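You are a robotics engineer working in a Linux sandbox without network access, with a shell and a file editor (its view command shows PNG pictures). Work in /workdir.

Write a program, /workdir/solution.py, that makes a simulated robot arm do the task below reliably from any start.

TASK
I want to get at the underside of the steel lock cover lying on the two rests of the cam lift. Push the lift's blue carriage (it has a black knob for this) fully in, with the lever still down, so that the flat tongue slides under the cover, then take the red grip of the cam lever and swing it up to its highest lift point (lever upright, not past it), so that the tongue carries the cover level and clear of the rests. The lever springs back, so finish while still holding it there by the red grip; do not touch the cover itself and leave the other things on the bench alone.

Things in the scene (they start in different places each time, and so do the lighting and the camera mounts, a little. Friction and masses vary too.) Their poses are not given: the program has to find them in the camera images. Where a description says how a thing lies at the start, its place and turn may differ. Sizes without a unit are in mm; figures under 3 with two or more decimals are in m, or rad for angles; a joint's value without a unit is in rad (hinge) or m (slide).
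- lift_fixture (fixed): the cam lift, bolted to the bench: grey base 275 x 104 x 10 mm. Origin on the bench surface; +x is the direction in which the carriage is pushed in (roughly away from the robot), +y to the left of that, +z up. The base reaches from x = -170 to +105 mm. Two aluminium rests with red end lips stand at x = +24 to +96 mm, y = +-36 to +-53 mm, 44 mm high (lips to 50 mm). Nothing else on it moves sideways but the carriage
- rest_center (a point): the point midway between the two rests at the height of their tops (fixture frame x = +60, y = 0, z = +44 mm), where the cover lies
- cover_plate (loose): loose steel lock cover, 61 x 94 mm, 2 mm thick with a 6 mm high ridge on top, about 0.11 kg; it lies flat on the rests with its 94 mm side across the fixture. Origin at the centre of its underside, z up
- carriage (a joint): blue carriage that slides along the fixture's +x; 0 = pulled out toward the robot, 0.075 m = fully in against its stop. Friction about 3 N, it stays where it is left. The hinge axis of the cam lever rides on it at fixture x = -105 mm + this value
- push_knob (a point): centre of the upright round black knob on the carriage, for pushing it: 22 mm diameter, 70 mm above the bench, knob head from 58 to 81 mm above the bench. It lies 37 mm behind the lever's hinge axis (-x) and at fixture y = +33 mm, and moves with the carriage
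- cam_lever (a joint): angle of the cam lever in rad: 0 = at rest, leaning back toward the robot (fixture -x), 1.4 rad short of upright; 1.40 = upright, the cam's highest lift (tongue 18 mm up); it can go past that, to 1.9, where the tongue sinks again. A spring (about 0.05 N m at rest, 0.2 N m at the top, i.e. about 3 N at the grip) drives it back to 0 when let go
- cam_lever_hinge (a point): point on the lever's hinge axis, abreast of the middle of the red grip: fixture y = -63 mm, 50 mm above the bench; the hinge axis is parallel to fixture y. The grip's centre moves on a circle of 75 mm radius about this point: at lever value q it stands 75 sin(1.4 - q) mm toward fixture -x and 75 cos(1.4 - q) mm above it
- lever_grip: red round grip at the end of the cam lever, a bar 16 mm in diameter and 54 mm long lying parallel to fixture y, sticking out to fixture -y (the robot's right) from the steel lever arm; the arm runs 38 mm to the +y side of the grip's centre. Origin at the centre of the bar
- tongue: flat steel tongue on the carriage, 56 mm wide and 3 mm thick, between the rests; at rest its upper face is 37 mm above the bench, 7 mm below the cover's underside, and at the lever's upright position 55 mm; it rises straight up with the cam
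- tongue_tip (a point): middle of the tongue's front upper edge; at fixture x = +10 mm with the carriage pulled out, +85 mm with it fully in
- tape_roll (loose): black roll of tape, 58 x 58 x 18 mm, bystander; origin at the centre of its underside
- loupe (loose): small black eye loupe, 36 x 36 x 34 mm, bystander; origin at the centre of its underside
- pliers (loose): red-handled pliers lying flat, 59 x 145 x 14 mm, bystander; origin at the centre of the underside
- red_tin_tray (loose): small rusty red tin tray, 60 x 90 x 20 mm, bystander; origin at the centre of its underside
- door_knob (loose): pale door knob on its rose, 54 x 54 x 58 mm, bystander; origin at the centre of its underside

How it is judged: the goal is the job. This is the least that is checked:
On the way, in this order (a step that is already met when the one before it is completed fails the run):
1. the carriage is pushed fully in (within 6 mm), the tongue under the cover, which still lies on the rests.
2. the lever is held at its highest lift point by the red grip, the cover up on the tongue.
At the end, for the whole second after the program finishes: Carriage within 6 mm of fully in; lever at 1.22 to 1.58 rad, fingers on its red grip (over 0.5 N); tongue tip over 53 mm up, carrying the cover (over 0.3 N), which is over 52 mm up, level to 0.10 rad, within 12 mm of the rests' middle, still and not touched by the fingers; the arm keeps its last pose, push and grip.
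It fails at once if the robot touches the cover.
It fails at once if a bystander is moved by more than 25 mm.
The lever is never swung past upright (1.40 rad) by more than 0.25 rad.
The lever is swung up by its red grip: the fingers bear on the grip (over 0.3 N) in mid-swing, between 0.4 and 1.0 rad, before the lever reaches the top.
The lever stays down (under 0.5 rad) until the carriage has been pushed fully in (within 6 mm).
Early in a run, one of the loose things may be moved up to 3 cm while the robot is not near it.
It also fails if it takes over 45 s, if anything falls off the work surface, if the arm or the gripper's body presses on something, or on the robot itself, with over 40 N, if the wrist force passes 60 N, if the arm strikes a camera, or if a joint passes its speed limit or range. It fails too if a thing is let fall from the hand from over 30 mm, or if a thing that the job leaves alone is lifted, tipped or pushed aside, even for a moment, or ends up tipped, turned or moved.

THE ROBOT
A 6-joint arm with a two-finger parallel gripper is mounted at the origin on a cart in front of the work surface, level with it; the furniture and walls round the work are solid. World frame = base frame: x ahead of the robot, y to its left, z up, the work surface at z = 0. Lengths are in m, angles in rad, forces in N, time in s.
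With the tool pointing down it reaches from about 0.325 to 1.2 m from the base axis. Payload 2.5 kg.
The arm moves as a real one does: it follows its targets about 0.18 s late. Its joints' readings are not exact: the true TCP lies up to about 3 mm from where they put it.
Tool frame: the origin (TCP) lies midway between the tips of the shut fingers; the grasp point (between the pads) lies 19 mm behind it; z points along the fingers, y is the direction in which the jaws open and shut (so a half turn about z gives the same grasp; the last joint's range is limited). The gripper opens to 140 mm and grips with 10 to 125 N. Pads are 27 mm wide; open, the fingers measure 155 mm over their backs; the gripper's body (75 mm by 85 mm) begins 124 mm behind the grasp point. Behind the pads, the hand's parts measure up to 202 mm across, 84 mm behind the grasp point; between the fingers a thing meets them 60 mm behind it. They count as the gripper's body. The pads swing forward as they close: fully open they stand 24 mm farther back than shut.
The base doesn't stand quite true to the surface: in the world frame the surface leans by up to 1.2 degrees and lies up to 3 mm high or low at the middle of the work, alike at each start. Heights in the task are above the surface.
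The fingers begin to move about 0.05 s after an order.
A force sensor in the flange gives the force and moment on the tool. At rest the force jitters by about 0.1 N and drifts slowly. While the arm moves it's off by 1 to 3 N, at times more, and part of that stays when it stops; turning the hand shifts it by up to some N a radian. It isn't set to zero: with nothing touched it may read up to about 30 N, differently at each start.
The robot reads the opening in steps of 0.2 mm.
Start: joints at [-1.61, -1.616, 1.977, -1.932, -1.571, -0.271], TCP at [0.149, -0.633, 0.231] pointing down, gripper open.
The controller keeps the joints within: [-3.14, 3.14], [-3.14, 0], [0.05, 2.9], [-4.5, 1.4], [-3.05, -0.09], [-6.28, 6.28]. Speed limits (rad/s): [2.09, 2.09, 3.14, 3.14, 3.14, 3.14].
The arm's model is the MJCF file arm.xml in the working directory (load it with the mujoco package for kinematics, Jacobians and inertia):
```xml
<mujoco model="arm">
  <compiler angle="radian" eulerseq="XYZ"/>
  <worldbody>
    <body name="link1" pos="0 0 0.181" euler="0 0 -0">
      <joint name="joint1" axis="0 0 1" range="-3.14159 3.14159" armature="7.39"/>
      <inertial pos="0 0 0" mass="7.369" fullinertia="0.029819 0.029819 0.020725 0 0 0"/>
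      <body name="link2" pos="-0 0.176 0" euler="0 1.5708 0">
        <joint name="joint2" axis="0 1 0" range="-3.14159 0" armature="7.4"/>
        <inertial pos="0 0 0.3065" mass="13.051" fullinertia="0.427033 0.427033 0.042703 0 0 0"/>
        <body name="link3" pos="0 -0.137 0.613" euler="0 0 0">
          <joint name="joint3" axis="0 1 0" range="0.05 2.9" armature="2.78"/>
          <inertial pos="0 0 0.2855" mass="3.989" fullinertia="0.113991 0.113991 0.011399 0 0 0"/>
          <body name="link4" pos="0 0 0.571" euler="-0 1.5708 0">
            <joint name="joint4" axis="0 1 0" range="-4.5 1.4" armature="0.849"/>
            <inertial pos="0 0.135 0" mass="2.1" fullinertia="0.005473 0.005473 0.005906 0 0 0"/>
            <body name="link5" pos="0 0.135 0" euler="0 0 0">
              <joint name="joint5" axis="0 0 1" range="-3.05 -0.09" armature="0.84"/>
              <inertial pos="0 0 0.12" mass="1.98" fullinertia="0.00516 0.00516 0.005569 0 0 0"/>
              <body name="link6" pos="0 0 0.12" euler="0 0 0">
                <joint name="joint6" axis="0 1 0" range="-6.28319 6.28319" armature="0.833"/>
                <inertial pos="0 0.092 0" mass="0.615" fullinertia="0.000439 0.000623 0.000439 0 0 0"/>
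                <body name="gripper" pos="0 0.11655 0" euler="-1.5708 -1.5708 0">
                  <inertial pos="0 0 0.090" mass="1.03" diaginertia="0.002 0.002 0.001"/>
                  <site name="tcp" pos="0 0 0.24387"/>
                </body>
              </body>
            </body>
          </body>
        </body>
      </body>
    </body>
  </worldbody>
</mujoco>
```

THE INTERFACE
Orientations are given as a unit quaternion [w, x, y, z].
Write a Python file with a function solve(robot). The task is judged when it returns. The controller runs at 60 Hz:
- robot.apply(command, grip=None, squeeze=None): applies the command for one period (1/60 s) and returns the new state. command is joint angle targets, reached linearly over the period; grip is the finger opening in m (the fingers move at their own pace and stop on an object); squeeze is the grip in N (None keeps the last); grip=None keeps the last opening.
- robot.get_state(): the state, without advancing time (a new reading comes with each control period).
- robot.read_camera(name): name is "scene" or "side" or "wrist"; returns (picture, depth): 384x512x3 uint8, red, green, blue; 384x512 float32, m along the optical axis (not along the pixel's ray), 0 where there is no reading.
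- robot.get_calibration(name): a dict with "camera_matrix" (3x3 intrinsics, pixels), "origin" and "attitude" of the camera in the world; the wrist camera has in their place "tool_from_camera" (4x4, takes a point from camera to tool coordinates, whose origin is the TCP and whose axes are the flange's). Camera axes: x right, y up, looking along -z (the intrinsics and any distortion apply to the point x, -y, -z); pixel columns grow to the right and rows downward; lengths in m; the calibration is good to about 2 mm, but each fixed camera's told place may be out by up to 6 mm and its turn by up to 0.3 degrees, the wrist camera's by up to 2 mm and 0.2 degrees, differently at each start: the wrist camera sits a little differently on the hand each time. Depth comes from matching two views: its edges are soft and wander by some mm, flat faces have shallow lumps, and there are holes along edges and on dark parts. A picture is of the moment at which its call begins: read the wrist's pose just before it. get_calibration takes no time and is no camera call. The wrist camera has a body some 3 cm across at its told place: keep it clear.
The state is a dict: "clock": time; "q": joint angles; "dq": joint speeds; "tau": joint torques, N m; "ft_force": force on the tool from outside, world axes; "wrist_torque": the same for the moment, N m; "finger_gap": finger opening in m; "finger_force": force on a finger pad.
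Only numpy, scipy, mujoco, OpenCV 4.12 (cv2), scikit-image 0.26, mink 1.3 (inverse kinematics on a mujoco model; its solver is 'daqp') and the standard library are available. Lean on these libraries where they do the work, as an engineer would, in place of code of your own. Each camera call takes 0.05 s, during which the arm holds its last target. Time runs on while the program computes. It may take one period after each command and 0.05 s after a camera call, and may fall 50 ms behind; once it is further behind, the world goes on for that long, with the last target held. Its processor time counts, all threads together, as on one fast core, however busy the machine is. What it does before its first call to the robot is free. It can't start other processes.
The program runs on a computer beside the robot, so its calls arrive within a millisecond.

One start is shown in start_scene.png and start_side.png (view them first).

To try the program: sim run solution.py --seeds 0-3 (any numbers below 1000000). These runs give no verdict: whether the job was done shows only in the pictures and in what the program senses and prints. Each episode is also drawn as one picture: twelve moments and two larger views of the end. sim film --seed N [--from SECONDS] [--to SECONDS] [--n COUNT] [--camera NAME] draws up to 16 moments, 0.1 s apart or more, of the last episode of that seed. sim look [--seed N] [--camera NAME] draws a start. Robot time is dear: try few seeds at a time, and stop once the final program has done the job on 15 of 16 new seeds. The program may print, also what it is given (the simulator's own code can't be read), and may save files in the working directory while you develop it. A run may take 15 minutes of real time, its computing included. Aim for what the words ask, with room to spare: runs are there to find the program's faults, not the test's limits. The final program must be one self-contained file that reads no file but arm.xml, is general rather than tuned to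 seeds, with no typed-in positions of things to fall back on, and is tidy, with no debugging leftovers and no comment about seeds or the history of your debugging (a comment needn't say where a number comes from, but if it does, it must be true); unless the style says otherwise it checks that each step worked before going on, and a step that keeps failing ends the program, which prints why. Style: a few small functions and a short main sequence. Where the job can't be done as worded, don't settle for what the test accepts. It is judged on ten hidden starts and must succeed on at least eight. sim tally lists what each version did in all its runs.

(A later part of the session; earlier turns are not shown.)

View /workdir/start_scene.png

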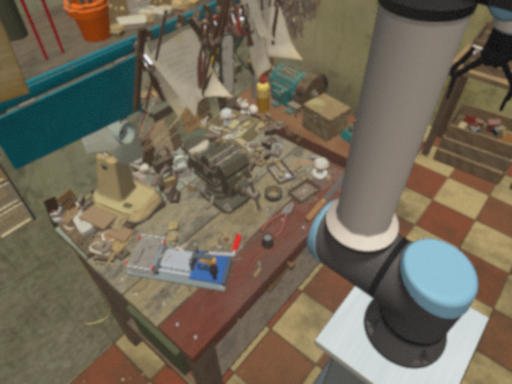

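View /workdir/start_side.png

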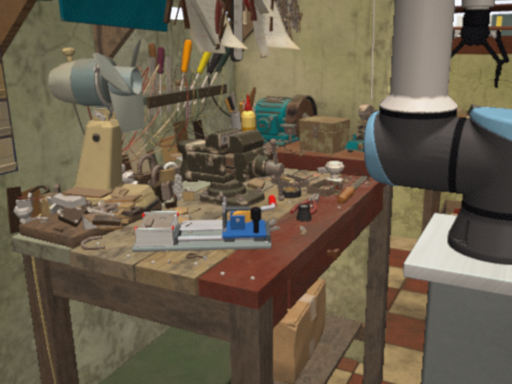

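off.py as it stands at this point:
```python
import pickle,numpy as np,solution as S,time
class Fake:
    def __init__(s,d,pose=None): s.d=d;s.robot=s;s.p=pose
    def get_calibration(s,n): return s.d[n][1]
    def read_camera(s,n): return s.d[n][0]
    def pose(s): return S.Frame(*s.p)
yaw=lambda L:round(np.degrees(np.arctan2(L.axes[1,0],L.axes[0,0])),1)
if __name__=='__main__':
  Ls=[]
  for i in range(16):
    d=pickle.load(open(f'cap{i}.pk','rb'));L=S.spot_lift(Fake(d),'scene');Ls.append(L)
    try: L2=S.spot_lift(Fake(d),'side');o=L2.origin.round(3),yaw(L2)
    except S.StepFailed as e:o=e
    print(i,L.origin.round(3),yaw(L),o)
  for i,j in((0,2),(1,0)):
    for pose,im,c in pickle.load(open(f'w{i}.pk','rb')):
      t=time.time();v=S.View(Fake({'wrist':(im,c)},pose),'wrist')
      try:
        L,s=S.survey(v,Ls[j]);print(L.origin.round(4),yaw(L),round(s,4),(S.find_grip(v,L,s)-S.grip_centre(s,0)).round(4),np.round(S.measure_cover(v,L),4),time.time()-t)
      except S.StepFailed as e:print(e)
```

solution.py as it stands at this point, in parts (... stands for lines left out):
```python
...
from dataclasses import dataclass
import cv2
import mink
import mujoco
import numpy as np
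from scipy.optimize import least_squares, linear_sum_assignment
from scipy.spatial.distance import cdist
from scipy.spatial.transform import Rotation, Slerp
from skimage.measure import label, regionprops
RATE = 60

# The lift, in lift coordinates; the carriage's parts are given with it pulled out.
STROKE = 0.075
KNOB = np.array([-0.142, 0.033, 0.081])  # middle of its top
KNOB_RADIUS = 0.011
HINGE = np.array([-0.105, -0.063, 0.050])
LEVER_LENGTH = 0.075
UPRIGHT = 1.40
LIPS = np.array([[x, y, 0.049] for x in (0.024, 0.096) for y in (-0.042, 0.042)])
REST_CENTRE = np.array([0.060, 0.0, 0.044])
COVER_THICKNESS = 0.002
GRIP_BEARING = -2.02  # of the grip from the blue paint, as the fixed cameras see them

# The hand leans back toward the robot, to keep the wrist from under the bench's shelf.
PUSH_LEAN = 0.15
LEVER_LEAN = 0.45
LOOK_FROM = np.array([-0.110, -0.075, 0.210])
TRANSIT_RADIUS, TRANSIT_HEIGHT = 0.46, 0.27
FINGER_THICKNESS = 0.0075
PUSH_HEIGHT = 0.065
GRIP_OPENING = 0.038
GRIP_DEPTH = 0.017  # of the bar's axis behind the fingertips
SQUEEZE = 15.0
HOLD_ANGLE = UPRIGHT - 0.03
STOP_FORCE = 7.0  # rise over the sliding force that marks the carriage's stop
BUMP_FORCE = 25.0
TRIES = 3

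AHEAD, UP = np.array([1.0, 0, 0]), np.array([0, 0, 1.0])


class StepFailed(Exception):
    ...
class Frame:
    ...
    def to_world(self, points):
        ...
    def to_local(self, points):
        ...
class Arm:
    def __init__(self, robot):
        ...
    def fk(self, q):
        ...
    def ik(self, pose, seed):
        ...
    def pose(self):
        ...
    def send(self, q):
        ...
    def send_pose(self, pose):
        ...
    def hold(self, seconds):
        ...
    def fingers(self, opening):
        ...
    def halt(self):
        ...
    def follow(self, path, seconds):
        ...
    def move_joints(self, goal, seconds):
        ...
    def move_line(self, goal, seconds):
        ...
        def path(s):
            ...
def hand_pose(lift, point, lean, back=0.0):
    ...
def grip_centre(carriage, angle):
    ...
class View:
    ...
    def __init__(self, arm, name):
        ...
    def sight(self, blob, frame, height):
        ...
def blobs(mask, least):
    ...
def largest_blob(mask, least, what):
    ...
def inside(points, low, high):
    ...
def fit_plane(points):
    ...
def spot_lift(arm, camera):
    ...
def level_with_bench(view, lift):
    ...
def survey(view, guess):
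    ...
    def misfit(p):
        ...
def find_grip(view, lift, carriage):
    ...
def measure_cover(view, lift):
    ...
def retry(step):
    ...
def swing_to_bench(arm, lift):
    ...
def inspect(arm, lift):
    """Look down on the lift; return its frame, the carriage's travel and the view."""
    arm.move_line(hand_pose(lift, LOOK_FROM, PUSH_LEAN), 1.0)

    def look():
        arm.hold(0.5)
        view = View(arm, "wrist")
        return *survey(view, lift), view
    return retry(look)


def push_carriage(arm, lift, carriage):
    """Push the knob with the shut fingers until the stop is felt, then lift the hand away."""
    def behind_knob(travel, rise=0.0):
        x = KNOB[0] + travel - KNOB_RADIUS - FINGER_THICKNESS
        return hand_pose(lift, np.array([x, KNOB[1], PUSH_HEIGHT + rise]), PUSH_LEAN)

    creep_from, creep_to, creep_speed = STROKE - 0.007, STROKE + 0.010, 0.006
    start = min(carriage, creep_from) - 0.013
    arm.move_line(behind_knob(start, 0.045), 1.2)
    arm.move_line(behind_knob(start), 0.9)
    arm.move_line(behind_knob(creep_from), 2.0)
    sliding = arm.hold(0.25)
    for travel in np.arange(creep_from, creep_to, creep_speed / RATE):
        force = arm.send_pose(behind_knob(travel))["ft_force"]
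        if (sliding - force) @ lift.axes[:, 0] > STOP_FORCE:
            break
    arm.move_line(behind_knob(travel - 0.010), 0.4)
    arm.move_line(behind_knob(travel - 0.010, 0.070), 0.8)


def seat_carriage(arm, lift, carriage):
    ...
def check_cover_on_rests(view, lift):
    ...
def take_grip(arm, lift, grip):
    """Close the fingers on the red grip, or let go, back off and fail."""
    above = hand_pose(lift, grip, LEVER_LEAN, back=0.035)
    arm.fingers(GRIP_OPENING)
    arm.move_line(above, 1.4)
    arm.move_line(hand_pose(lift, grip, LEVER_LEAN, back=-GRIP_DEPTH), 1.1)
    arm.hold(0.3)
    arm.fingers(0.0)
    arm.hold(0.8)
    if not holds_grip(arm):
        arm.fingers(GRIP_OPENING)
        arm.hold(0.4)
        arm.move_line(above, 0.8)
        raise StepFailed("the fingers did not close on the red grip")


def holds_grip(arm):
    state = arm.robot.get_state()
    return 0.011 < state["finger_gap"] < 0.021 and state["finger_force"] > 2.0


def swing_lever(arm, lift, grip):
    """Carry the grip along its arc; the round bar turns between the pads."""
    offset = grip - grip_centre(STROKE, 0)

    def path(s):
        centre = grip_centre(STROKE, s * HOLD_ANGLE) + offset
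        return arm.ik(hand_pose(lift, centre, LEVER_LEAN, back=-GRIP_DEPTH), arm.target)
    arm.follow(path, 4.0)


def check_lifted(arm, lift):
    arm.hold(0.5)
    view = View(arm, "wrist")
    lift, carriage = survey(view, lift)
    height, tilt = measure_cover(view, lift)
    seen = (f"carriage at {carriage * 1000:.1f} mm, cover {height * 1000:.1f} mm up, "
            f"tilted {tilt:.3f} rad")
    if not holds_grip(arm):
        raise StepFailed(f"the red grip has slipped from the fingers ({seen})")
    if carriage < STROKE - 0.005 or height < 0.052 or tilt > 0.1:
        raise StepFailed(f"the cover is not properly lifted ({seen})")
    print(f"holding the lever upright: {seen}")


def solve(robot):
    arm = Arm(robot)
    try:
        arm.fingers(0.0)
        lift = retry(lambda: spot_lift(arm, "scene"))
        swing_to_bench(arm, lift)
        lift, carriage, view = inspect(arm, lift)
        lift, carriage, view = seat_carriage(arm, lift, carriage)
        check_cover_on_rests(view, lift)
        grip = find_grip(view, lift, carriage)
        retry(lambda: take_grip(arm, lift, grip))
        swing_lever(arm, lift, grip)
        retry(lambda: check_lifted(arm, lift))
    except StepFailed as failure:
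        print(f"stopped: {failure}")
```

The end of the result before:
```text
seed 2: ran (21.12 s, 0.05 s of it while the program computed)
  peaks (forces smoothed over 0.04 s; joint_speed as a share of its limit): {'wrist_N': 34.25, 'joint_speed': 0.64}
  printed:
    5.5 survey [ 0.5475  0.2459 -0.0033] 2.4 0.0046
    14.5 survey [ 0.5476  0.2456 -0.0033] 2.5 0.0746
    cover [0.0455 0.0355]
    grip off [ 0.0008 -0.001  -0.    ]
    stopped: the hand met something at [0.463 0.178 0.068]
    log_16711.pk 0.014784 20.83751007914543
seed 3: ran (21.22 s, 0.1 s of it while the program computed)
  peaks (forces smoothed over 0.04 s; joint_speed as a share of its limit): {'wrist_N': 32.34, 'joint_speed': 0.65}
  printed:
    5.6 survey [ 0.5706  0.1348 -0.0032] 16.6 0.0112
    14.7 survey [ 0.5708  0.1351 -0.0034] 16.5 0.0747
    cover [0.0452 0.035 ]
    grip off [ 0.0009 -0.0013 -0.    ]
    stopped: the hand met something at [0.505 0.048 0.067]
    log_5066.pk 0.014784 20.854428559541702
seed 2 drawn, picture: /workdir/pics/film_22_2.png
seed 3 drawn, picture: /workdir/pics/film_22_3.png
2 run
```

```bash
cd /workdir; cat > lg.py <<'E'
import pickle,sys,numpy as np,solution as S,cap2
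log,pics,marks=pickle.load(open(sys.argv[1],'rb'));t0,t1,st=map(float,sys.argv[2:5])
L=S.Frame(*[m for m in marks if m[0]=='L'][1][1:]);print([m for m in marks if m[0]!='L'])
f0=None
for q,s in log[::int(st)]:
    if t0<=s['clock']<=t1:
        if f0 is None:f0=s['ft_force']
        print(f"{s['clock']:.2f}",(L.to_local(cap2.fk(q)[0])*1e3).round(1),(L.to_local(cap2.fk(s['q'])[0])*1e3).round(1),((s['ft_force']-f0)@L.axes).round(1),round(s['finger_gap']*1e3,1),round(s['finger_force'],1))
E
python lg.py log_5066.pk 7.5 12.5 6;python lg.py log_5066.pk 17 22 4
```

View /workdir/pics/film_22_3.png

```text
[('survey', 5.5667, 5.5667), ('push_carriage', 5.5667, 13.1167), ('survey', 14.6667, 14.7167), ('measure_cover', 14.7167, 14.7167), ('find_grip', 14.7167, 14.7167), ('take_grip', 14.7167, 18.35)]
7.57 [-162.7   32.5   65.6] [-162.7   32.5   73.5] [0. 0. 0.] 0.0 0.0
7.67 [-162.7   32.5   65.1] [-162.8   32.6   68.7] [-0.7  0.   0.8] 0.0 0.0
7.77 [-162.6   32.5   65.1] [-162.8   32.6   66.3] [-0.3  0.1  0.8] 0.0 0.0
7.87 [-162.1   32.5   65.1] [-162.7   32.6   65.5] [-0.4 -0.1  1. ] 0.0 0.0
7.97 [-160.8   32.5   65.1] [-162.4   32.6   65.2] [-0.2  0.2  1.1] 0.0 0.0
8.07 [-158.7   32.5   65.1] [-161.6   32.6   65.1] [-0.2  0.2  1. ] 0.0 0.0
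8.17 [-155.5   32.6   65.1] [-160.    32.6   65.1] [-0.6  0.2  0.5] 0.0 0.0
8.27 [-151.3   32.6   65.1] [-157.5   32.6   65.1] [-0.8  0.4  1.1] 0.0 0.0
8.37 [-146.3   32.6   65.1] [-154.    32.5   65.2] [-1.1 -0.3  1.2] 0.0 0.0
8.47 [-140.5   32.6   65.1] [-149.7   32.5   65.2] [-0.5  0.   1.1] 0.0 0.0
8.57 [-134.3   32.6   65.1] [-144.7   32.6   65.1] [-4.4  0.1  3.3] -0.0 2.2
8.67 [-127.8   32.6   65.1] [-138.9   32.5   65.1] [-4.4  0.3  4. ] -0.0 1.9
8.77 [-121.3   32.6   65.2] [-132.7   32.6   65.1] [-4.4  1.   3.5] -0.0 1.8
8.87 [-115.1   32.6   65.2] [-126.2   32.5   65.2] [-4.8  0.1  3.3] -0.0 1.8
8.97 [-109.3   32.6   65.2] [-119.8   32.5   65.2] [-3.1 -0.4  3.6] -0.0 1.7
9.07 [-104.3   32.6   65.2] [-113.8   32.5   65.2] [-3.2  0.9  4.1] -0.0 1.7
9.17 [-100.1   32.6   65.2] [-108.3   32.5   65.2] [-3.4  0.1  4.7] -0.0 1.7
9.27 [-96.9  32.6  65.2] [-103.6   32.5   65.2] [-4.2  0.3  3.9] -0.0 1.7
9.37 [-94.8  32.6  65.2] [-99.7  32.6  65.2] [-4.2  0.4  4.1] -0.0 1.6
9.47 [-93.5  32.6  65.2] [-96.8  32.6  65.2] [-3.8 -0.3  4.2] -0.0 1.6
9.57 [-93.   32.6  65.2] [-94.8  32.6  65.2] [-3.5 -0.6  4.5] -0.0 1.5
9.67 [-92.9  32.6  65.2] [-93.7  32.6  65.2] [-3.4 -0.3  3.9] -0.0 1.5
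9.77 [-92.9  32.6  65.2] [-93.2  32.6  65.2] [-3.3 -0.3  4.3] -0.0 1.5
9.87 [-92.9  32.6  65.2] [-93.   32.6  65.2] [-3.7  0.   3.8] -0.0 1.5
9.97 [-92.7  32.6  65.2] [-93.   32.6  65.2] [-3.4 -0.6  3.5] -0.0 1.5
10.07 [-92.1  32.6  65.2] [-92.9  32.6  65.2] [-3.3  0.1  3.7] -0.0 1.5
10.17 [-91.5  32.6  65.2] [-92.5  32.6  65.2] [-3.3 -0.2  3.8] -0.0 1.5
10.27 [-90.9  32.6  65.2] [-92.   32.6  65.2] [-3.8 -0.5  3.9] -0.0 1.5
10.37 [-90.3  32.6  65.2] [-91.4  32.6  65.2] [-4.1  0.2  3.4] -0.0 1.5
10.47 [-89.7  32.6  65.2] [-90.8  32.6  65.2] [-3.9 -0.   3.6] -0.0 1.5
10.57 [-89.1  32.6  65.2] [-90.2  32.6  65.2] [-3.7  0.1  3.8] -0.0 1.5
10.67 [-88.5  32.6  65.2] [-89.6  32.6  65.2] [-3.7 -0.5  3.7] -0.0 1.5
10.77 [-87.9  32.6  65.2] [-89.   32.6  65.2] [-3.6 -0.3  3.7] -0.0 1.5
10.87 [-87.3  32.6  65.2] [-88.4  32.6  65.2] [-3.8 -0.4  3.2] -0.0 1.5
10.97 [-86.7  32.6  65.2] [-87.8  32.6  65.2] [-3.6 -0.2  3.8] -0.0 1.5
11.07 [-86.1  32.6  65.2] [-87.2  32.6  65.2] [-3.6 -0.2  3.6] -0.0 1.5
11.17 [-85.5  32.6  65.2] [-86.6  32.6  65.2] [-3.5 -0.2  3.8] -0.0 1.5
11.27 [-84.9  32.6  65.2] [-86.   32.6  65.2] [-3.9 -0.3  3.6] -0.0 1.5
11.37 [-84.3  32.6  65.2] [-85.4  32.6  65.2] [-3.5  0.1  4. ] -0.0 1.5
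11.47 [-83.7  32.6  65.2] [-84.8  32.6  65.2] [-3.9  0.1  3.5] -0.0 1.5
11.57 [-83.1  32.6  65.2] [-84.2  32.6  65.2] [-4.   0.1  3.7] -0.0 1.5
11.67 [-82.5  32.6  65.2] [-83.6  32.6  65.2] [-3.5 -0.2  3.5] -0.0 1.5
11.77 [-81.9  32.7  65.2] [-83.   32.6  65.2] [-3.8 -0.5  3.5] -0.0 1.5
11.87 [-81.3  32.7  65.2] [-82.5  32.6  65.1] [-8.3 -0.5  7.3] -0.0 3.9
11.97 [-81.2  32.7  65.2] [-82.1  32.6  65.1] [-14.6   0.2  13.2] -0.0 6.9
12.07 [-83.8  32.6  65.2] [-81.9  32.6  65. ] [-17.8   0.5  16.5] -0.0 8.6
12.17 [-88.2  32.6  65.2] [-82.8  32.5  65.2] [-4.3 -0.4  4.7] -0.0 2.1
12.27 [-90.8  32.6  65.2] [-85.6  32.6  65.2] [-0.7  0.5  1.2] -0.0 0.0
12.37 [-91.   32.6  65.3] [-88.7  32.7  65.2] [-0.7  0.1  0.8] -0.0 0.0
12.47 [-91.   32.6  68.6] [-90.2  32.7  65.3] [-0.6 -0.1  0.5] -0.0 0.0
[('survey', 5.5667, 5.5667), ('push_carriage', 5.5667, 13.1167), ('survey', 14.6667, 14.7167), ('measure_cover', 14.7167, 14.7167), ('find_grip', 14.7167, 14.7167), ('take_grip', 14.7167, 18.35)]
17.00 [-97.2 -64.3  50.6] [-101.8  -64.4   60.4] [0. 0. 0.] 38.0 0.0
17.07 [-96.3 -64.3  48.7] [-99.9 -64.4  56.3] [-0.1  0.7  0.1] 38.0 0.0
17.13 [-95.8 -64.3  47.7] [-98.4 -64.4  53. ] [ 0.   0.2 -0.8] 38.0 0.0
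17.20 [-95.7 -64.3  47.5] [-97.3 -64.3  50.6] [ 0.5  0.5 -0.3] 38.0 0.0
17.27 [-95.6 -64.3  47.4] [-96.5 -64.3  49. ] [ 0.3 -0.3 -1.1] 38.0 0.0
17.33 [-95.6 -64.3  47.4] [-96.1 -64.3  48.2] [-0.1 -0.1 -0.4] 38.0 0.0
17.40 [-95.6 -64.3  47.4] [-95.9 -64.3  47.8] [-0.5  0.2 -0.6] 38.0 0.0
17.47 [-95.6 -64.3  47.4] [-95.8 -64.3  47.6] [-0.4  0.3  0.1] 38.0 0.0
17.53 [-95.6 -64.3  47.4] [-95.7 -64.3  47.5] [-0.3 -0.1  0. ] 38.0 0.0
17.60 [-95.6 -64.3  47.4] [-95.7 -64.3  47.5] [0.1 0.3 0.1] 35.7 0.0
17.67 [-95.6 -64.3  47.4] [-95.7 -64.3  47.5] [-0.  0. -0.] 19.9 0.0
17.73 [-95.6 -64.3  47.4] [-95.6 -64.4  47.5] [-1.3  0.7  1.9] 14.8 19.8
17.80 [-95.6 -64.3  47.4] [-95.6 -64.4  47.5] [-1.5  0.7  2.4] 14.8 19.8
17.87 [-95.6 -64.3  47.4] [-95.6 -64.4  47.5] [-1.5  0.4  2.2] 14.8 19.8
17.93 [-95.6 -64.3  47.4] [-95.6 -64.4  47.5] [-1.2  0.3  2. ] 14.8 19.8
18.00 [-95.6 -64.3  47.4] [-95.6 -64.4  47.5] [-1.1  0.5  2.1] 14.8 19.8
18.07 [-95.6 -64.3  47.4] [-95.6 -64.4  47.5] [-1.5  0.1  2.7] 14.8 19.8
18.13 [-95.6 -64.3  47.4] [-95.6 -64.4  47.5] [-1.3  0.3  2.1] 14.8 19.8
18.20 [-95.6 -64.3  47.4] [-95.6 -64.4  47.5] [-1.3  0.7  2.5] 14.8 19.8
18.27 [-95.6 -64.3  47.4] [-95.6 -64.4  47.5] [-1.3  0.6  2.4] 14.8 19.8
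18.33 [-95.6 -64.3  47.4] [-95.6 -64.4  47.5] [-1.2  0.8  2.3] 14.8 19.8
18.40 [-95.6 -64.3  47.4] [-95.6 -64.4  47.5] [-1.5  0.6  2.3] 14.8 19.8
18.47 [-95.6 -64.3  47.5] [-95.6 -64.4  47.5] [-1.4  0.5  2.3] 14.8 19.8
18.53 [-95.6 -64.3  47.5] [-95.6 -64.4  47.5] [-1.1  0.7  2.1] 14.8 19.8
18.60 [-95.6 -64.3  47.7] [-95.6 -64.4  47.6] [-1.1  0.6  1.7] 14.8 19.8
18.67 [-95.6 -64.3  47.9] [-95.6 -64.4  47.6] [-0.5  0.5  1.3] 14.8 19.7
18.73 [-95.5 -64.3  48.2] [-95.6 -64.4  47.7] [-0.   0.5  0.7] 14.8 19.6
18.80 [-95.4 -64.3  48.6] [-95.6 -64.3  47.8] [ 0.1  0.2 -0.7] 14.8 19.5
18.87 [-95.3 -64.3  49.2] [-95.6 -64.3  48. ] [ 1.1 -0.4 -2.4] 14.8 19.3
18.93 [-95.2 -64.3  49.9] [-95.6 -64.3  48.3] [ 1.5 -1.  -3.7] 14.8 19.2
19.00 [-95.  -64.3  50.8] [-95.6 -64.2  48.7] [ 2.3 -1.1 -4.7] 14.8 19.2
19.07 [-94.8 -64.3  51.8] [-95.5 -64.2  49.3] [ 2.7 -1.7 -6.4] 14.8 19.0
19.13 [-94.5 -64.3  52.9] [-95.4 -64.2  50. ] [ 1.9 -1.5 -6.4] 14.8 19.0
19.20 [-94.1 -64.3  54.3] [-95.2 -64.2  50.9] [ 0.9 -2.6 -6.5] 14.8 19.0
19.27 [-93.7 -64.3  55.7] [-95.  -64.2  51.9] [-1.5 -2.4 -5.2] 14.8 19.1
19.33 [-93.2 -64.3  57.3] [-94.8 -64.3  53. ] [-3.1 -3.4 -5.3] 14.8 19.1
19.40 [-92.7 -64.3  59.1] [-94.5 -64.3  54.4] [-3.1 -4.  -5.6] 14.8 19.1
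19.47 [-92.  -64.3  61. ] [-94.  -64.3  55.9] [-3.  -3.2 -5.5] 14.8 19.0
19.53 [-91.2 -64.3  63. ] [-93.5 -64.3  57.5] [-4.5 -4.  -4.7] 14.8 19.1
19.60 [-90.3 -64.3  65.1] [-93.  -64.3  59.2] [-8.1 -4.4 -3.7] 14.8 19.2
19.67 [-89.3 -64.3  67.3] [-92.4 -64.3  61. ] [-11.7  -4.6  -2.5] 14.8 19.4
19.73 [-88.1 -64.3  69.6] [-91.7 -64.4  62.9] [-16.1  -5.5  -0.3] 14.8 19.7
19.80 [-86.8 -64.3  72. ] [-91.  -64.4  64.9] [-20.8  -6.8   1.8] 14.8 20.0
19.87 [-86.9 -64.4  71.9] [-90.  -64.5  67.1] [-26.8  -6.7   4.4] 14.8 20.5
```

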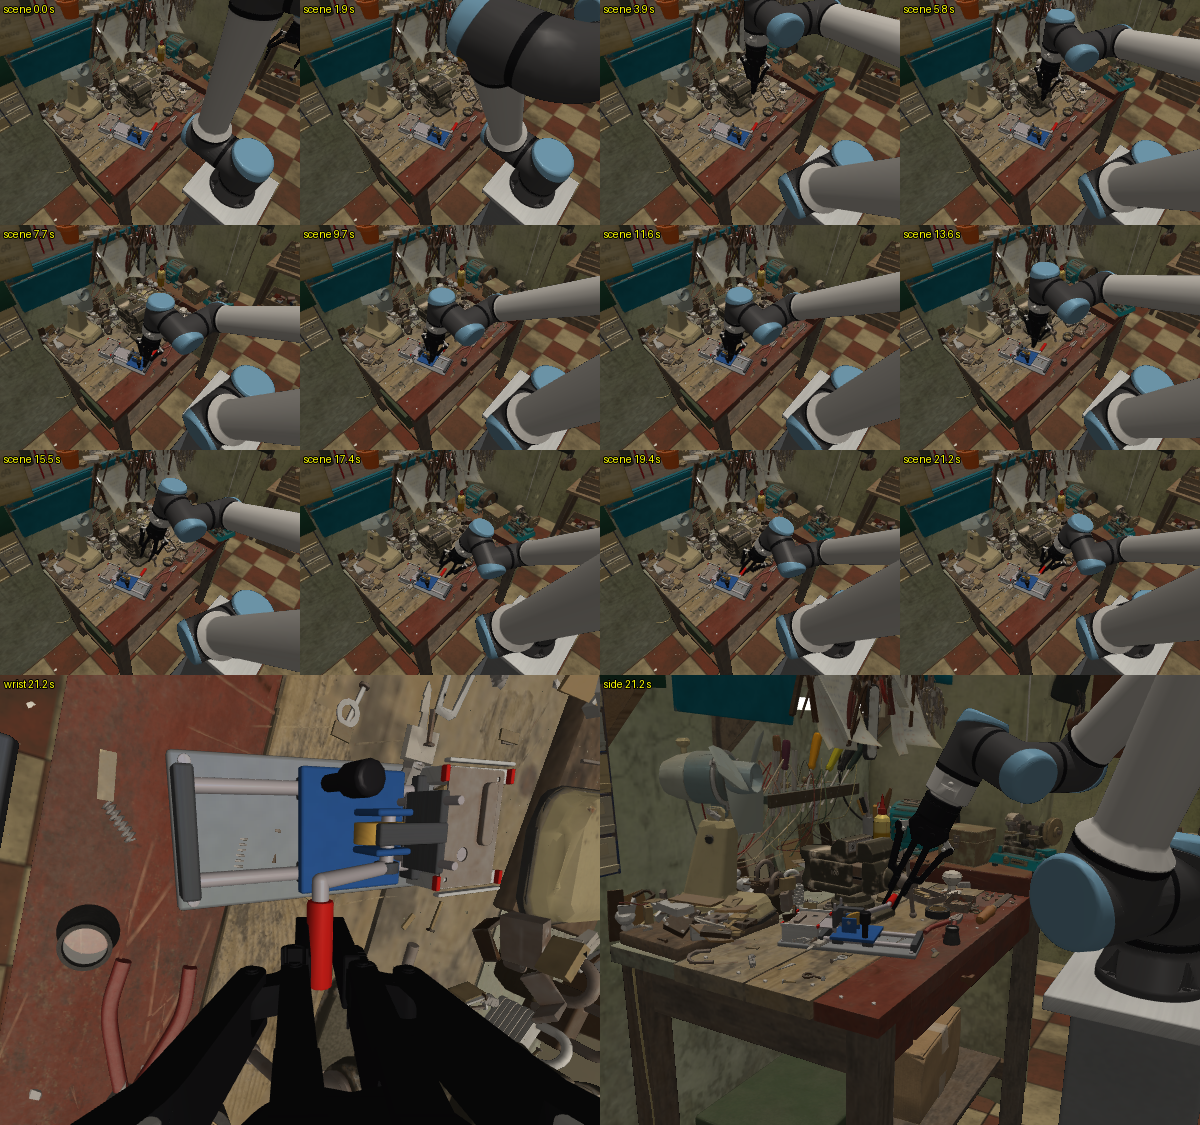

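```bash
cd /workdir; python - <<'E'
s=open('solution.py').read()
a=s.index("def swing_lever"); b=s.index("def check_lifted")
s=s[:a]+'''def swing_lever(arm, lift, grip, unloaded):
    """Carry the grip along its arc, pressing lightly toward the hinge.

    The round bar rolls toward the fingertips on the pad that drives it. The hand draws back
    by as much, and yields along the fingers to take up what the model leaves over.
    """
    offset = grip - grip_centre(STROKE, 0)
    yielded = 0.0

    def path(s):
        nonlocal yielded
        angle = s * HOLD_ANGLE
        outward = lift.axes @ [-np.sin(UPRIGHT - angle), 0, np.cos(UPRIGHT - angle)]
        pressure = (arm.robot.get_state()["ft_force"] - unloaded) @ outward
        yielded = np.clip(yielded + YIELD_RATE * (pressure - HINGE_PRESSURE) / RATE, -0.006, 0.005)
        back = GRIP_RADIUS * angle + yielded - GRIP_DEPTH
        pose = hand_pose(lift, grip_centre(STROKE, angle) + offset, LEVER_LEAN, back)
        return arm.ik(pose, arm.target)
    arm.follow(path, 6.0)


'''+s[b:]
s=s.replace('''"""Close the fingers on the red grip, or let go, back off and fail."""''','''"""Close the fingers on the red grip; return the force read just before they touched."""''')
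s=s.replace("    arm.hold(0.3)\n    arm.fingers(0.0)","    unloaded = arm.hold(0.4)\n    arm.fingers(0.0)")
s=s.replace('''close on the red grip")\n''','''close on the red grip")\n    return unloaded\n''')
s=s.replace("        retry(lambda: take_grip(arm, lift, grip))\n        swing_lever(arm, lift, grip)","        unloaded = retry(lambda: take_grip(arm, lift, grip))\n        swing_lever(arm, lift, grip, unloaded)")
s=s.replace("GRIP_DEPTH = 0.017  # of the bar's axis behind the fingertips\nSQUEEZE = 15.0","GRIP_DEPTH = 0.025  # of the bar's axis behind the fingertips, when it is taken\nSQUEEZE = 10.0\nHINGE_PRESSURE = 3.0\nYIELD_RATE = 0.00015  # m/s per N")
s=s.replace("LEVER_LENGTH = 0.075\n","LEVER_LENGTH = 0.075\nGRIP_RADIUS = 0.008\n")
s=s.replace("PUSH_HEIGHT = 0.065","PUSH_HEIGHT = 0.055").replace("(start, 0.045)","(start, 0.055)").replace("0.010, 0.070)","0.010, 0.080)").replace("STOP_FORCE = 7.0","STOP_FORCE = 5.0").replace("STROKE + 0.010, 0.006","STROKE + 0.010, 0.005")
s=s.replace("            break\n    arm.move_line","            break\n    arm.halt()\n    arm.move_line")
open('solution.py','w').write(s)
E
rm log_*; cat solution.py tail.py > dbg.py; sim run dbg.py --seeds 2-3 --film; python lg.py log_5*.pk 7.5 13 10;python lg.py log_5*.pk 17 28 10
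```

```text
seed 2: ran (27.78 s, 0.15 s of it while the program computed)
  peaks (forces smoothed over 0.04 s; joint_speed as a share of its limit): {'wrist_N': 14.28, 'joint_speed': 0.64}
  printed:
    5.6 survey [ 0.5475  0.2459 -0.0034] 2.2 0.0046
    15.0 survey [ 0.5476  0.2458 -0.0033] 2.4 0.0743
    cover [0.0455 0.0403]
    grip off [ 0.0009 -0.0015 -0.    ]
    trying again: the rests' red lips are not to be seen
    trying again: the rests' red lips are not to be seen
    stopped: the rests' red lips are not to be seen
    log_16711.pk 0.015312 11.794298440217972
seed 3: ran (26.82 s, 0.18 s of it while the program computed)
  peaks (forces smoothed over 0.04 s; joint_speed as a share of its limit): {'wrist_N': 14.11, 'joint_speed': 0.65}
  printed:
    5.6 survey [ 0.5706  0.1349 -0.0032] 16.6 0.011
    15.2 survey [ 0.5707  0.135  -0.0033] 16.6 0.0748
    cover [0.0452 0.0377]
    grip off [ 0.0009 -0.0013 -0.    ]
    25.5 survey [ 0.5708  0.1348 -0.0034] 16.9 0.074
    cover [0.0556 0.0317]
    holding the lever upright: carriage at 74.0 mm, cover 55.6 mm up, tilted 0.032 rad
    log_5066.pk 0.015136 12.700841277837753
seed 2 drawn, picture: /workdir/pics/film_24_2.png
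seed 3 drawn, picture: /workdir/pics/film_24_3.png
2 run
[('survey', 5.575, 5.575), ('push_carriage', 5.575, 13.5583), ('survey', 15.175, 15.175), ('measure_cover', 15.175, 15.175), ('find_grip', 15.175, 15.175), ('take_grip', 15.175, 18.9083), ('swing_lever', 18.9083, 24.9083), ('survey', 25.4583, 25.4583), ('measure_cover', 25.4583, 25.4583)]
7.51 [-162.8   32.8   57.7] [-162.7   32.7   71.1] [0. 0. 0.] 0.0 0.0
7.67 [-162.8   32.8   55.1] [-162.8   32.8   59.4] [-1.1  0.1  0.8] 0.0 0.0
7.84 [-162.4   32.8   55.1] [-162.8   32.9   55.7] [-1.1  0.3  0.8] 0.0 0.0
8.01 [-160.3   32.8   55.1] [-162.2   32.8   55.2] [-1.   0.2  0.9] 0.0 0.0
8.18 [-155.5   32.8   55.1] [-160.    32.8   55.1] [-1.1 -0.   0.5] 0.0 0.0
8.34 [-148.1   32.8   55.1] [-155.3   32.8   55.1] [-1.4 -0.2  1. ] 0.0 0.0
8.51 [-138.5   32.8   55.1] [-148.1   32.8   55.1] [-0.9 -0.2  0.8] 0.0 0.0
8.68 [-127.7   32.8   55.1] [-138.9   32.8   55. ] [-4.5  0.5  3.4] -0.0 1.7
8.84 [-117.    32.8   55.1] [-128.3   32.8   55.1] [-5.1  0.9  3. ] -0.0 1.6
9.01 [-107.4   32.8   55.1] [-117.8   32.8   55.1] [-3.9 -0.3  2.8] -0.0 1.5
9.18 [-100.    32.8   55.1] [-108.3   32.8   55.1] [-4.1 -0.1  3.7] -0.0 1.5
9.34 [-95.2  32.8  55.1] [-100.8   32.8   55.1] [-4.9  0.1  3.3] -0.0 1.4
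9.51 [-93.1  32.8  55.1] [-96.   32.8  55. ] [-3.7 -0.2  3.4] -0.0 1.4
9.68 [-92.7  32.8  55.1] [-93.6  32.8  55.1] [-4.  -0.6  3. ] -0.0 1.3
9.84 [-92.7  32.8  55.1] [-93.   32.8  55.1] [-4.  -0.1  3.1] -0.0 1.3
10.01 [-92.4  32.8  55.1] [-92.9  32.8  55.1] [-4.2 -0.2  3.1] -0.0 1.3
10.18 [-91.5  32.8  55.1] [-92.5  32.8  55.1] [-4.2  0.2  3.3] -0.0 1.3
10.34 [-90.7  32.8  55.1] [-91.7  32.8  55. ] [-4.4 -0.1  2.7] -0.0 1.3
10.51 [-89.9  32.8  55.1] [-90.9  32.8  55.1] [-4.3 -0.   3.2] -0.0 1.3
10.68 [-89.   32.8  55.1] [-90.1  32.8  55.1] [-4.3  0.   2.8] -0.0 1.3
10.84 [-88.2  32.8  55.1] [-89.2  32.8  55.1] [-4.   0.   2.5] -0.0 1.3
11.01 [-87.4  32.8  55.1] [-88.4  32.8  55.1] [-3.7  0.2  2.9] -0.0 1.3
11.18 [-86.5  32.8  55.1] [-87.6  32.8  55.1] [-4.2 -0.1  2.7] -0.0 1.3
11.34 [-85.7  32.8  55.1] [-86.7  32.8  55.1] [-4.2 -0.2  2.9] -0.0 1.3
11.51 [-84.9  32.8  55.1] [-85.9  32.8  55.1] [-4.3  0.1  2.6] -0.0 1.3
11.68 [-84.   32.8  55.1] [-85.1  32.8  55.1] [-4.5 -0.2  2.8] -0.0 1.4
11.84 [-83.2  32.8  55.1] [-84.2  32.8  55.1] [-4.2  0.3  2.3] -0.0 1.3
12.01 [-82.4  32.8  55.1] [-83.4  32.8  55.1] [-4.  -0.2  2.6] -0.0 1.3
12.18 [-81.5  32.8  55.1] [-82.6  32.8  55.1] [-4.5  0.   3.7] -0.0 1.7
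12.34 [-81.9  32.8  55. ] [-82.   32.8  54.9] [-11.8  -0.3   8.4] -0.0 4.6
12.51 [-84.6  32.8  55. ] [-82.4  32.8  54.8] [-7.2  0.1  4.8] -0.0 2.6
12.68 [-90.4  32.8  55.1] [-85.1  32.8  55. ] [-0.3  0.6  0.7] -0.0 0.0
12.84 [-91.   32.8  55.9] [-89.5  32.8  55.1] [-1.2  0.8  0.9] -0.0 0.0
[('survey', 5.575, 5.575), ('push_carriage', 5.575, 13.5583), ('survey', 15.175, 15.175), ('measure_cover', 15.175, 15.175), ('find_grip', 15.175, 15.175), ('take_grip', 15.175, 18.9083), ('swing_lever', 18.9083, 24.9083), ('survey', 25.4583, 25.4583), ('measure_cover', 25.4583, 25.4583)]
17.12 [-106.   -64.3   68.8] [-112.4  -64.5   82.6] [0. 0. 0.] 38.0 0.0
17.29 [-98.9 -64.3  54.1] [-106.   -64.5   69.2] [ 0.4 -0.1 -0.8] 38.0 0.0
17.46 [-93.9 -64.3  43.9] [-99.3 -64.5  55.2] [-0.1 -0.  -1. ] 38.0 0.0
17.62 [-92.2 -64.3  40.3] [-94.6 -64.3  45.2] [-0.5  0.2 -0.7] 38.0 0.0
17.79 [-92.2 -64.3  40.2] [-92.7 -64.3  41.1] [ 0.3  0.9 -0.1] 38.0 0.0
17.96 [-92.2 -64.3  40.2] [-92.2 -64.3  40.4] [0.  0.4 0.2] 38.0 0.0
18.12 [-92.2 -64.3  40.2] [-92.2 -64.3  40.3] [-0.2  0.6 -0.1] 38.0 0.0
18.29 [-92.2 -64.3  40.2] [-92.1 -64.4  40.3] [-1.   1.1  2.2] 15.1 15.4
18.46 [-92.2 -64.3  40.2] [-92.1 -64.4  40.3] [-1.1  0.8  2. ] 15.1 15.4
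18.62 [-92.2 -64.3  40.2] [-92.1 -64.4  40.3] [-1.2  0.6  2.1] 15.1 15.4
18.79 [-92.2 -64.3  40.2] [-92.1 -64.4  40.3] [-1.   0.9  1.9] 15.1 15.4
18.96 [-92.2 -64.3  40.2] [-92.1 -64.4  40.3] [-1.3  0.8  2.1] 15.1 15.4
19.12 [-92.1 -64.3  40.2] [-92.1 -64.4  40.3] [-1.5  0.9  2.4] 15.1 15.5
19.29 [-92.1 -64.3  40.4] [-92.1 -64.4  40.3] [-1.5  0.3  1.6] 15.1 15.4
19.46 [-92.  -64.3  40.9] [-92.1 -64.4  40.5] [-0.6  0.2  0.3] 15.1 15.3
19.62 [-91.9 -64.3  41.6] [-92.1 -64.3  40.8] [ 1.1 -0.5 -2.7] 15.1 15.0
19.79 [-91.7 -64.3  42.7] [-92.1 -64.2  41.4] [ 1.9 -1.3 -4. ] 15.1 14.8
19.96 [-91.3 -64.3  44.3] [-91.9 -64.2  42.4] [ 0.8 -1.5 -4.8] 15.1 14.8
20.12 [-90.9 -64.3  46.3] [-91.7 -64.3  43.9] [-0.3 -1.7 -5.4] 15.1 14.8
20.29 [-90.3 -64.3  48.9] [-91.3 -64.3  45.9] [-2.3 -1.8 -5. ] 15.1 14.8
20.46 [-89.6 -64.3  51.9] [-90.8 -64.3  48.3] [-2.6 -2.6 -4.9] 15.1 14.8
20.62 [-88.6 -64.3  55.4] [-90.1 -64.3  51.3] [-3.  -2.7 -5.2] 15.1 14.7
20.79 [-87.3 -64.3  59.2] [-89.1 -64.3  54.8] [-3.1 -3.1 -5.1] 15.1 14.6
20.96 [-85.6 -64.3  63.3] [-87.8 -64.3  58.5] [-4.  -2.6 -3.8] 15.1 14.6
21.12 [-83.7 -64.3  67.6] [-86.3 -64.3  62.5] [-6.9 -2.9 -2.6] 15.1 14.7
21.29 [-81.4 -64.3  72.2] [-84.4 -64.4  66.8] [-10.5  -3.4  -0.6] 15.1 14.8
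21.46 [-78.7 -64.3  76.9] [-82.1 -64.4  71.3] [-12.   -3.2   1. ] 15.1 14.8
21.62 [-75.7 -64.3  81.5] [-79.5 -64.5  76. ] [-13.5  -3.2   2.2] 15.1 14.8
21.79 [-72.3 -64.3  86. ] [-76.4 -64.5  80.7] [-13.   -2.8   3. ] 15.1 14.7
21.96 [-68.7 -64.3  90.3] [-73.  -64.5  85.3] [-12.6  -2.3   2.7] 15.1 14.5
22.12 [-64.8 -64.3  94.2] [-69.3 -64.5  89.6] [-11.   -3.    2.3] 15.1 14.3
22.29 [-60.7 -64.3  97.7] [-65.4 -64.5  93.5] [-10.6  -1.9   3.3] 15.1 14.1
22.46 [-56.5 -64.3 100.8] [-61.3 -64.5  97.1] [-9.5 -1.1  2.4] 15.1 13.8
22.62 [-52.4 -64.3 103.5] [-57.1 -64.5 100.3] [-8.2 -1.9  1.9] 15.1 13.6
22.79 [-48.4 -64.3 105.7] [-53.  -64.5 103. ] [-7.7 -1.5  2.6] 15.1 13.5
22.96 [-44.5 -64.3 107.5] [-48.9 -64.5 105.3] [-7.9 -2.   3.4] 15.1 13.4
23.12 [-41.  -64.3 109. ] [-45.  -64.5 107.2] [-7.4 -1.8  3. ] 15.1 13.3
23.29 [-37.7 -64.3 110.2] [-41.4 -64.5 108.7] [-7.2 -1.6  3. ] 15.1 13.1
23.46 [-34.8 -64.3 111. ] [-38.2 -64.5 109.9] [-6.6 -1.6  2.1] 15.1 13.0
23.62 [-32.3 -64.3 111.7] [-35.2 -64.5 110.8] [-6.1 -1.6  2.4] 15.1 12.9
23.79 [-30.2 -64.3 112.1] [-32.8 -64.5 111.4] [-6.3 -1.5  1. ] 15.1 12.8
23.96 [-28.6 -64.3 112.4] [-30.6 -64.5 111.9] [-6.6 -1.4  2.2] 15.1 12.8
24.12 [-27.3 -64.3 112.6] [-28.9 -64.5 112.2] [-6.5 -1.   2.5] 15.1 12.8
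24.29 [-26.4 -64.3 112.7] [-27.7 -64.5 112.5] [-6.7 -1.1  2.5] 15.1 12.7
24.46 [-25.9 -64.3 112.8] [-26.8 -64.5 112.6] [-6.5 -0.9  2.6] 15.1 12.7
24.62 [-25.6 -64.3 112.8] [-26.2 -64.5 112.6] [-6.2 -1.4  2. ] 15.1 12.7
24.79 [-25.5 -64.3 112.8] [-25.9 -64.5 112.7] [-6.8 -1.   2.5] 15.1 12.7
24.96 [-25.5 -64.3 112.8] [-25.8 -64.5 112.7] [-6.2 -1.3  2.3] 15.1 12.7
25.12 [-25.5 -64.3 112.8] [-25.8 -64.5 112.7] [-6.2 -0.9  1.9] 15.1 12.7
25.29 [-25.5 -64.3 112.8] [-25.8 -64.5 112.7] [-5.6 -0.8  2.4] 15.1 12.7
```

View /workdir/pics/film_24_2.png

```bash
cd /workdir; cat > pv.py <<'E'
import pickle,sys,numpy as np,cv2,solution as S,cap2
from off import Fake
rows=[]
for f in sys.argv[1:]:
    log,pics,marks=pickle.load(open(f,'rb'));L=S.Frame(*[m for m in marks if m[0]=='L'][1][1:]);r=[]
    for n,st,im,c in (pics[2],pics[-1]):
        v=S.View(Fake({n:(im,c)},cap2.fk(st['q'])),n);z=np.nan_to_num(L.to_local(v.points)[...,2])
        r+=[im[0][...,::-1]]
    r.append(cv2.applyColorMap(np.uint8(np.clip((z-.04)/.05,0,1)*255),cv2.COLORMAP_TURBO))
    rows.append(np.hstack(r))
cv2.imwrite('a.png',cv2.resize(np.vstack(rows),None,fx=1.3,fy=1.3))
E
python pv.py log_*.pk
```

View /workdir/a.png

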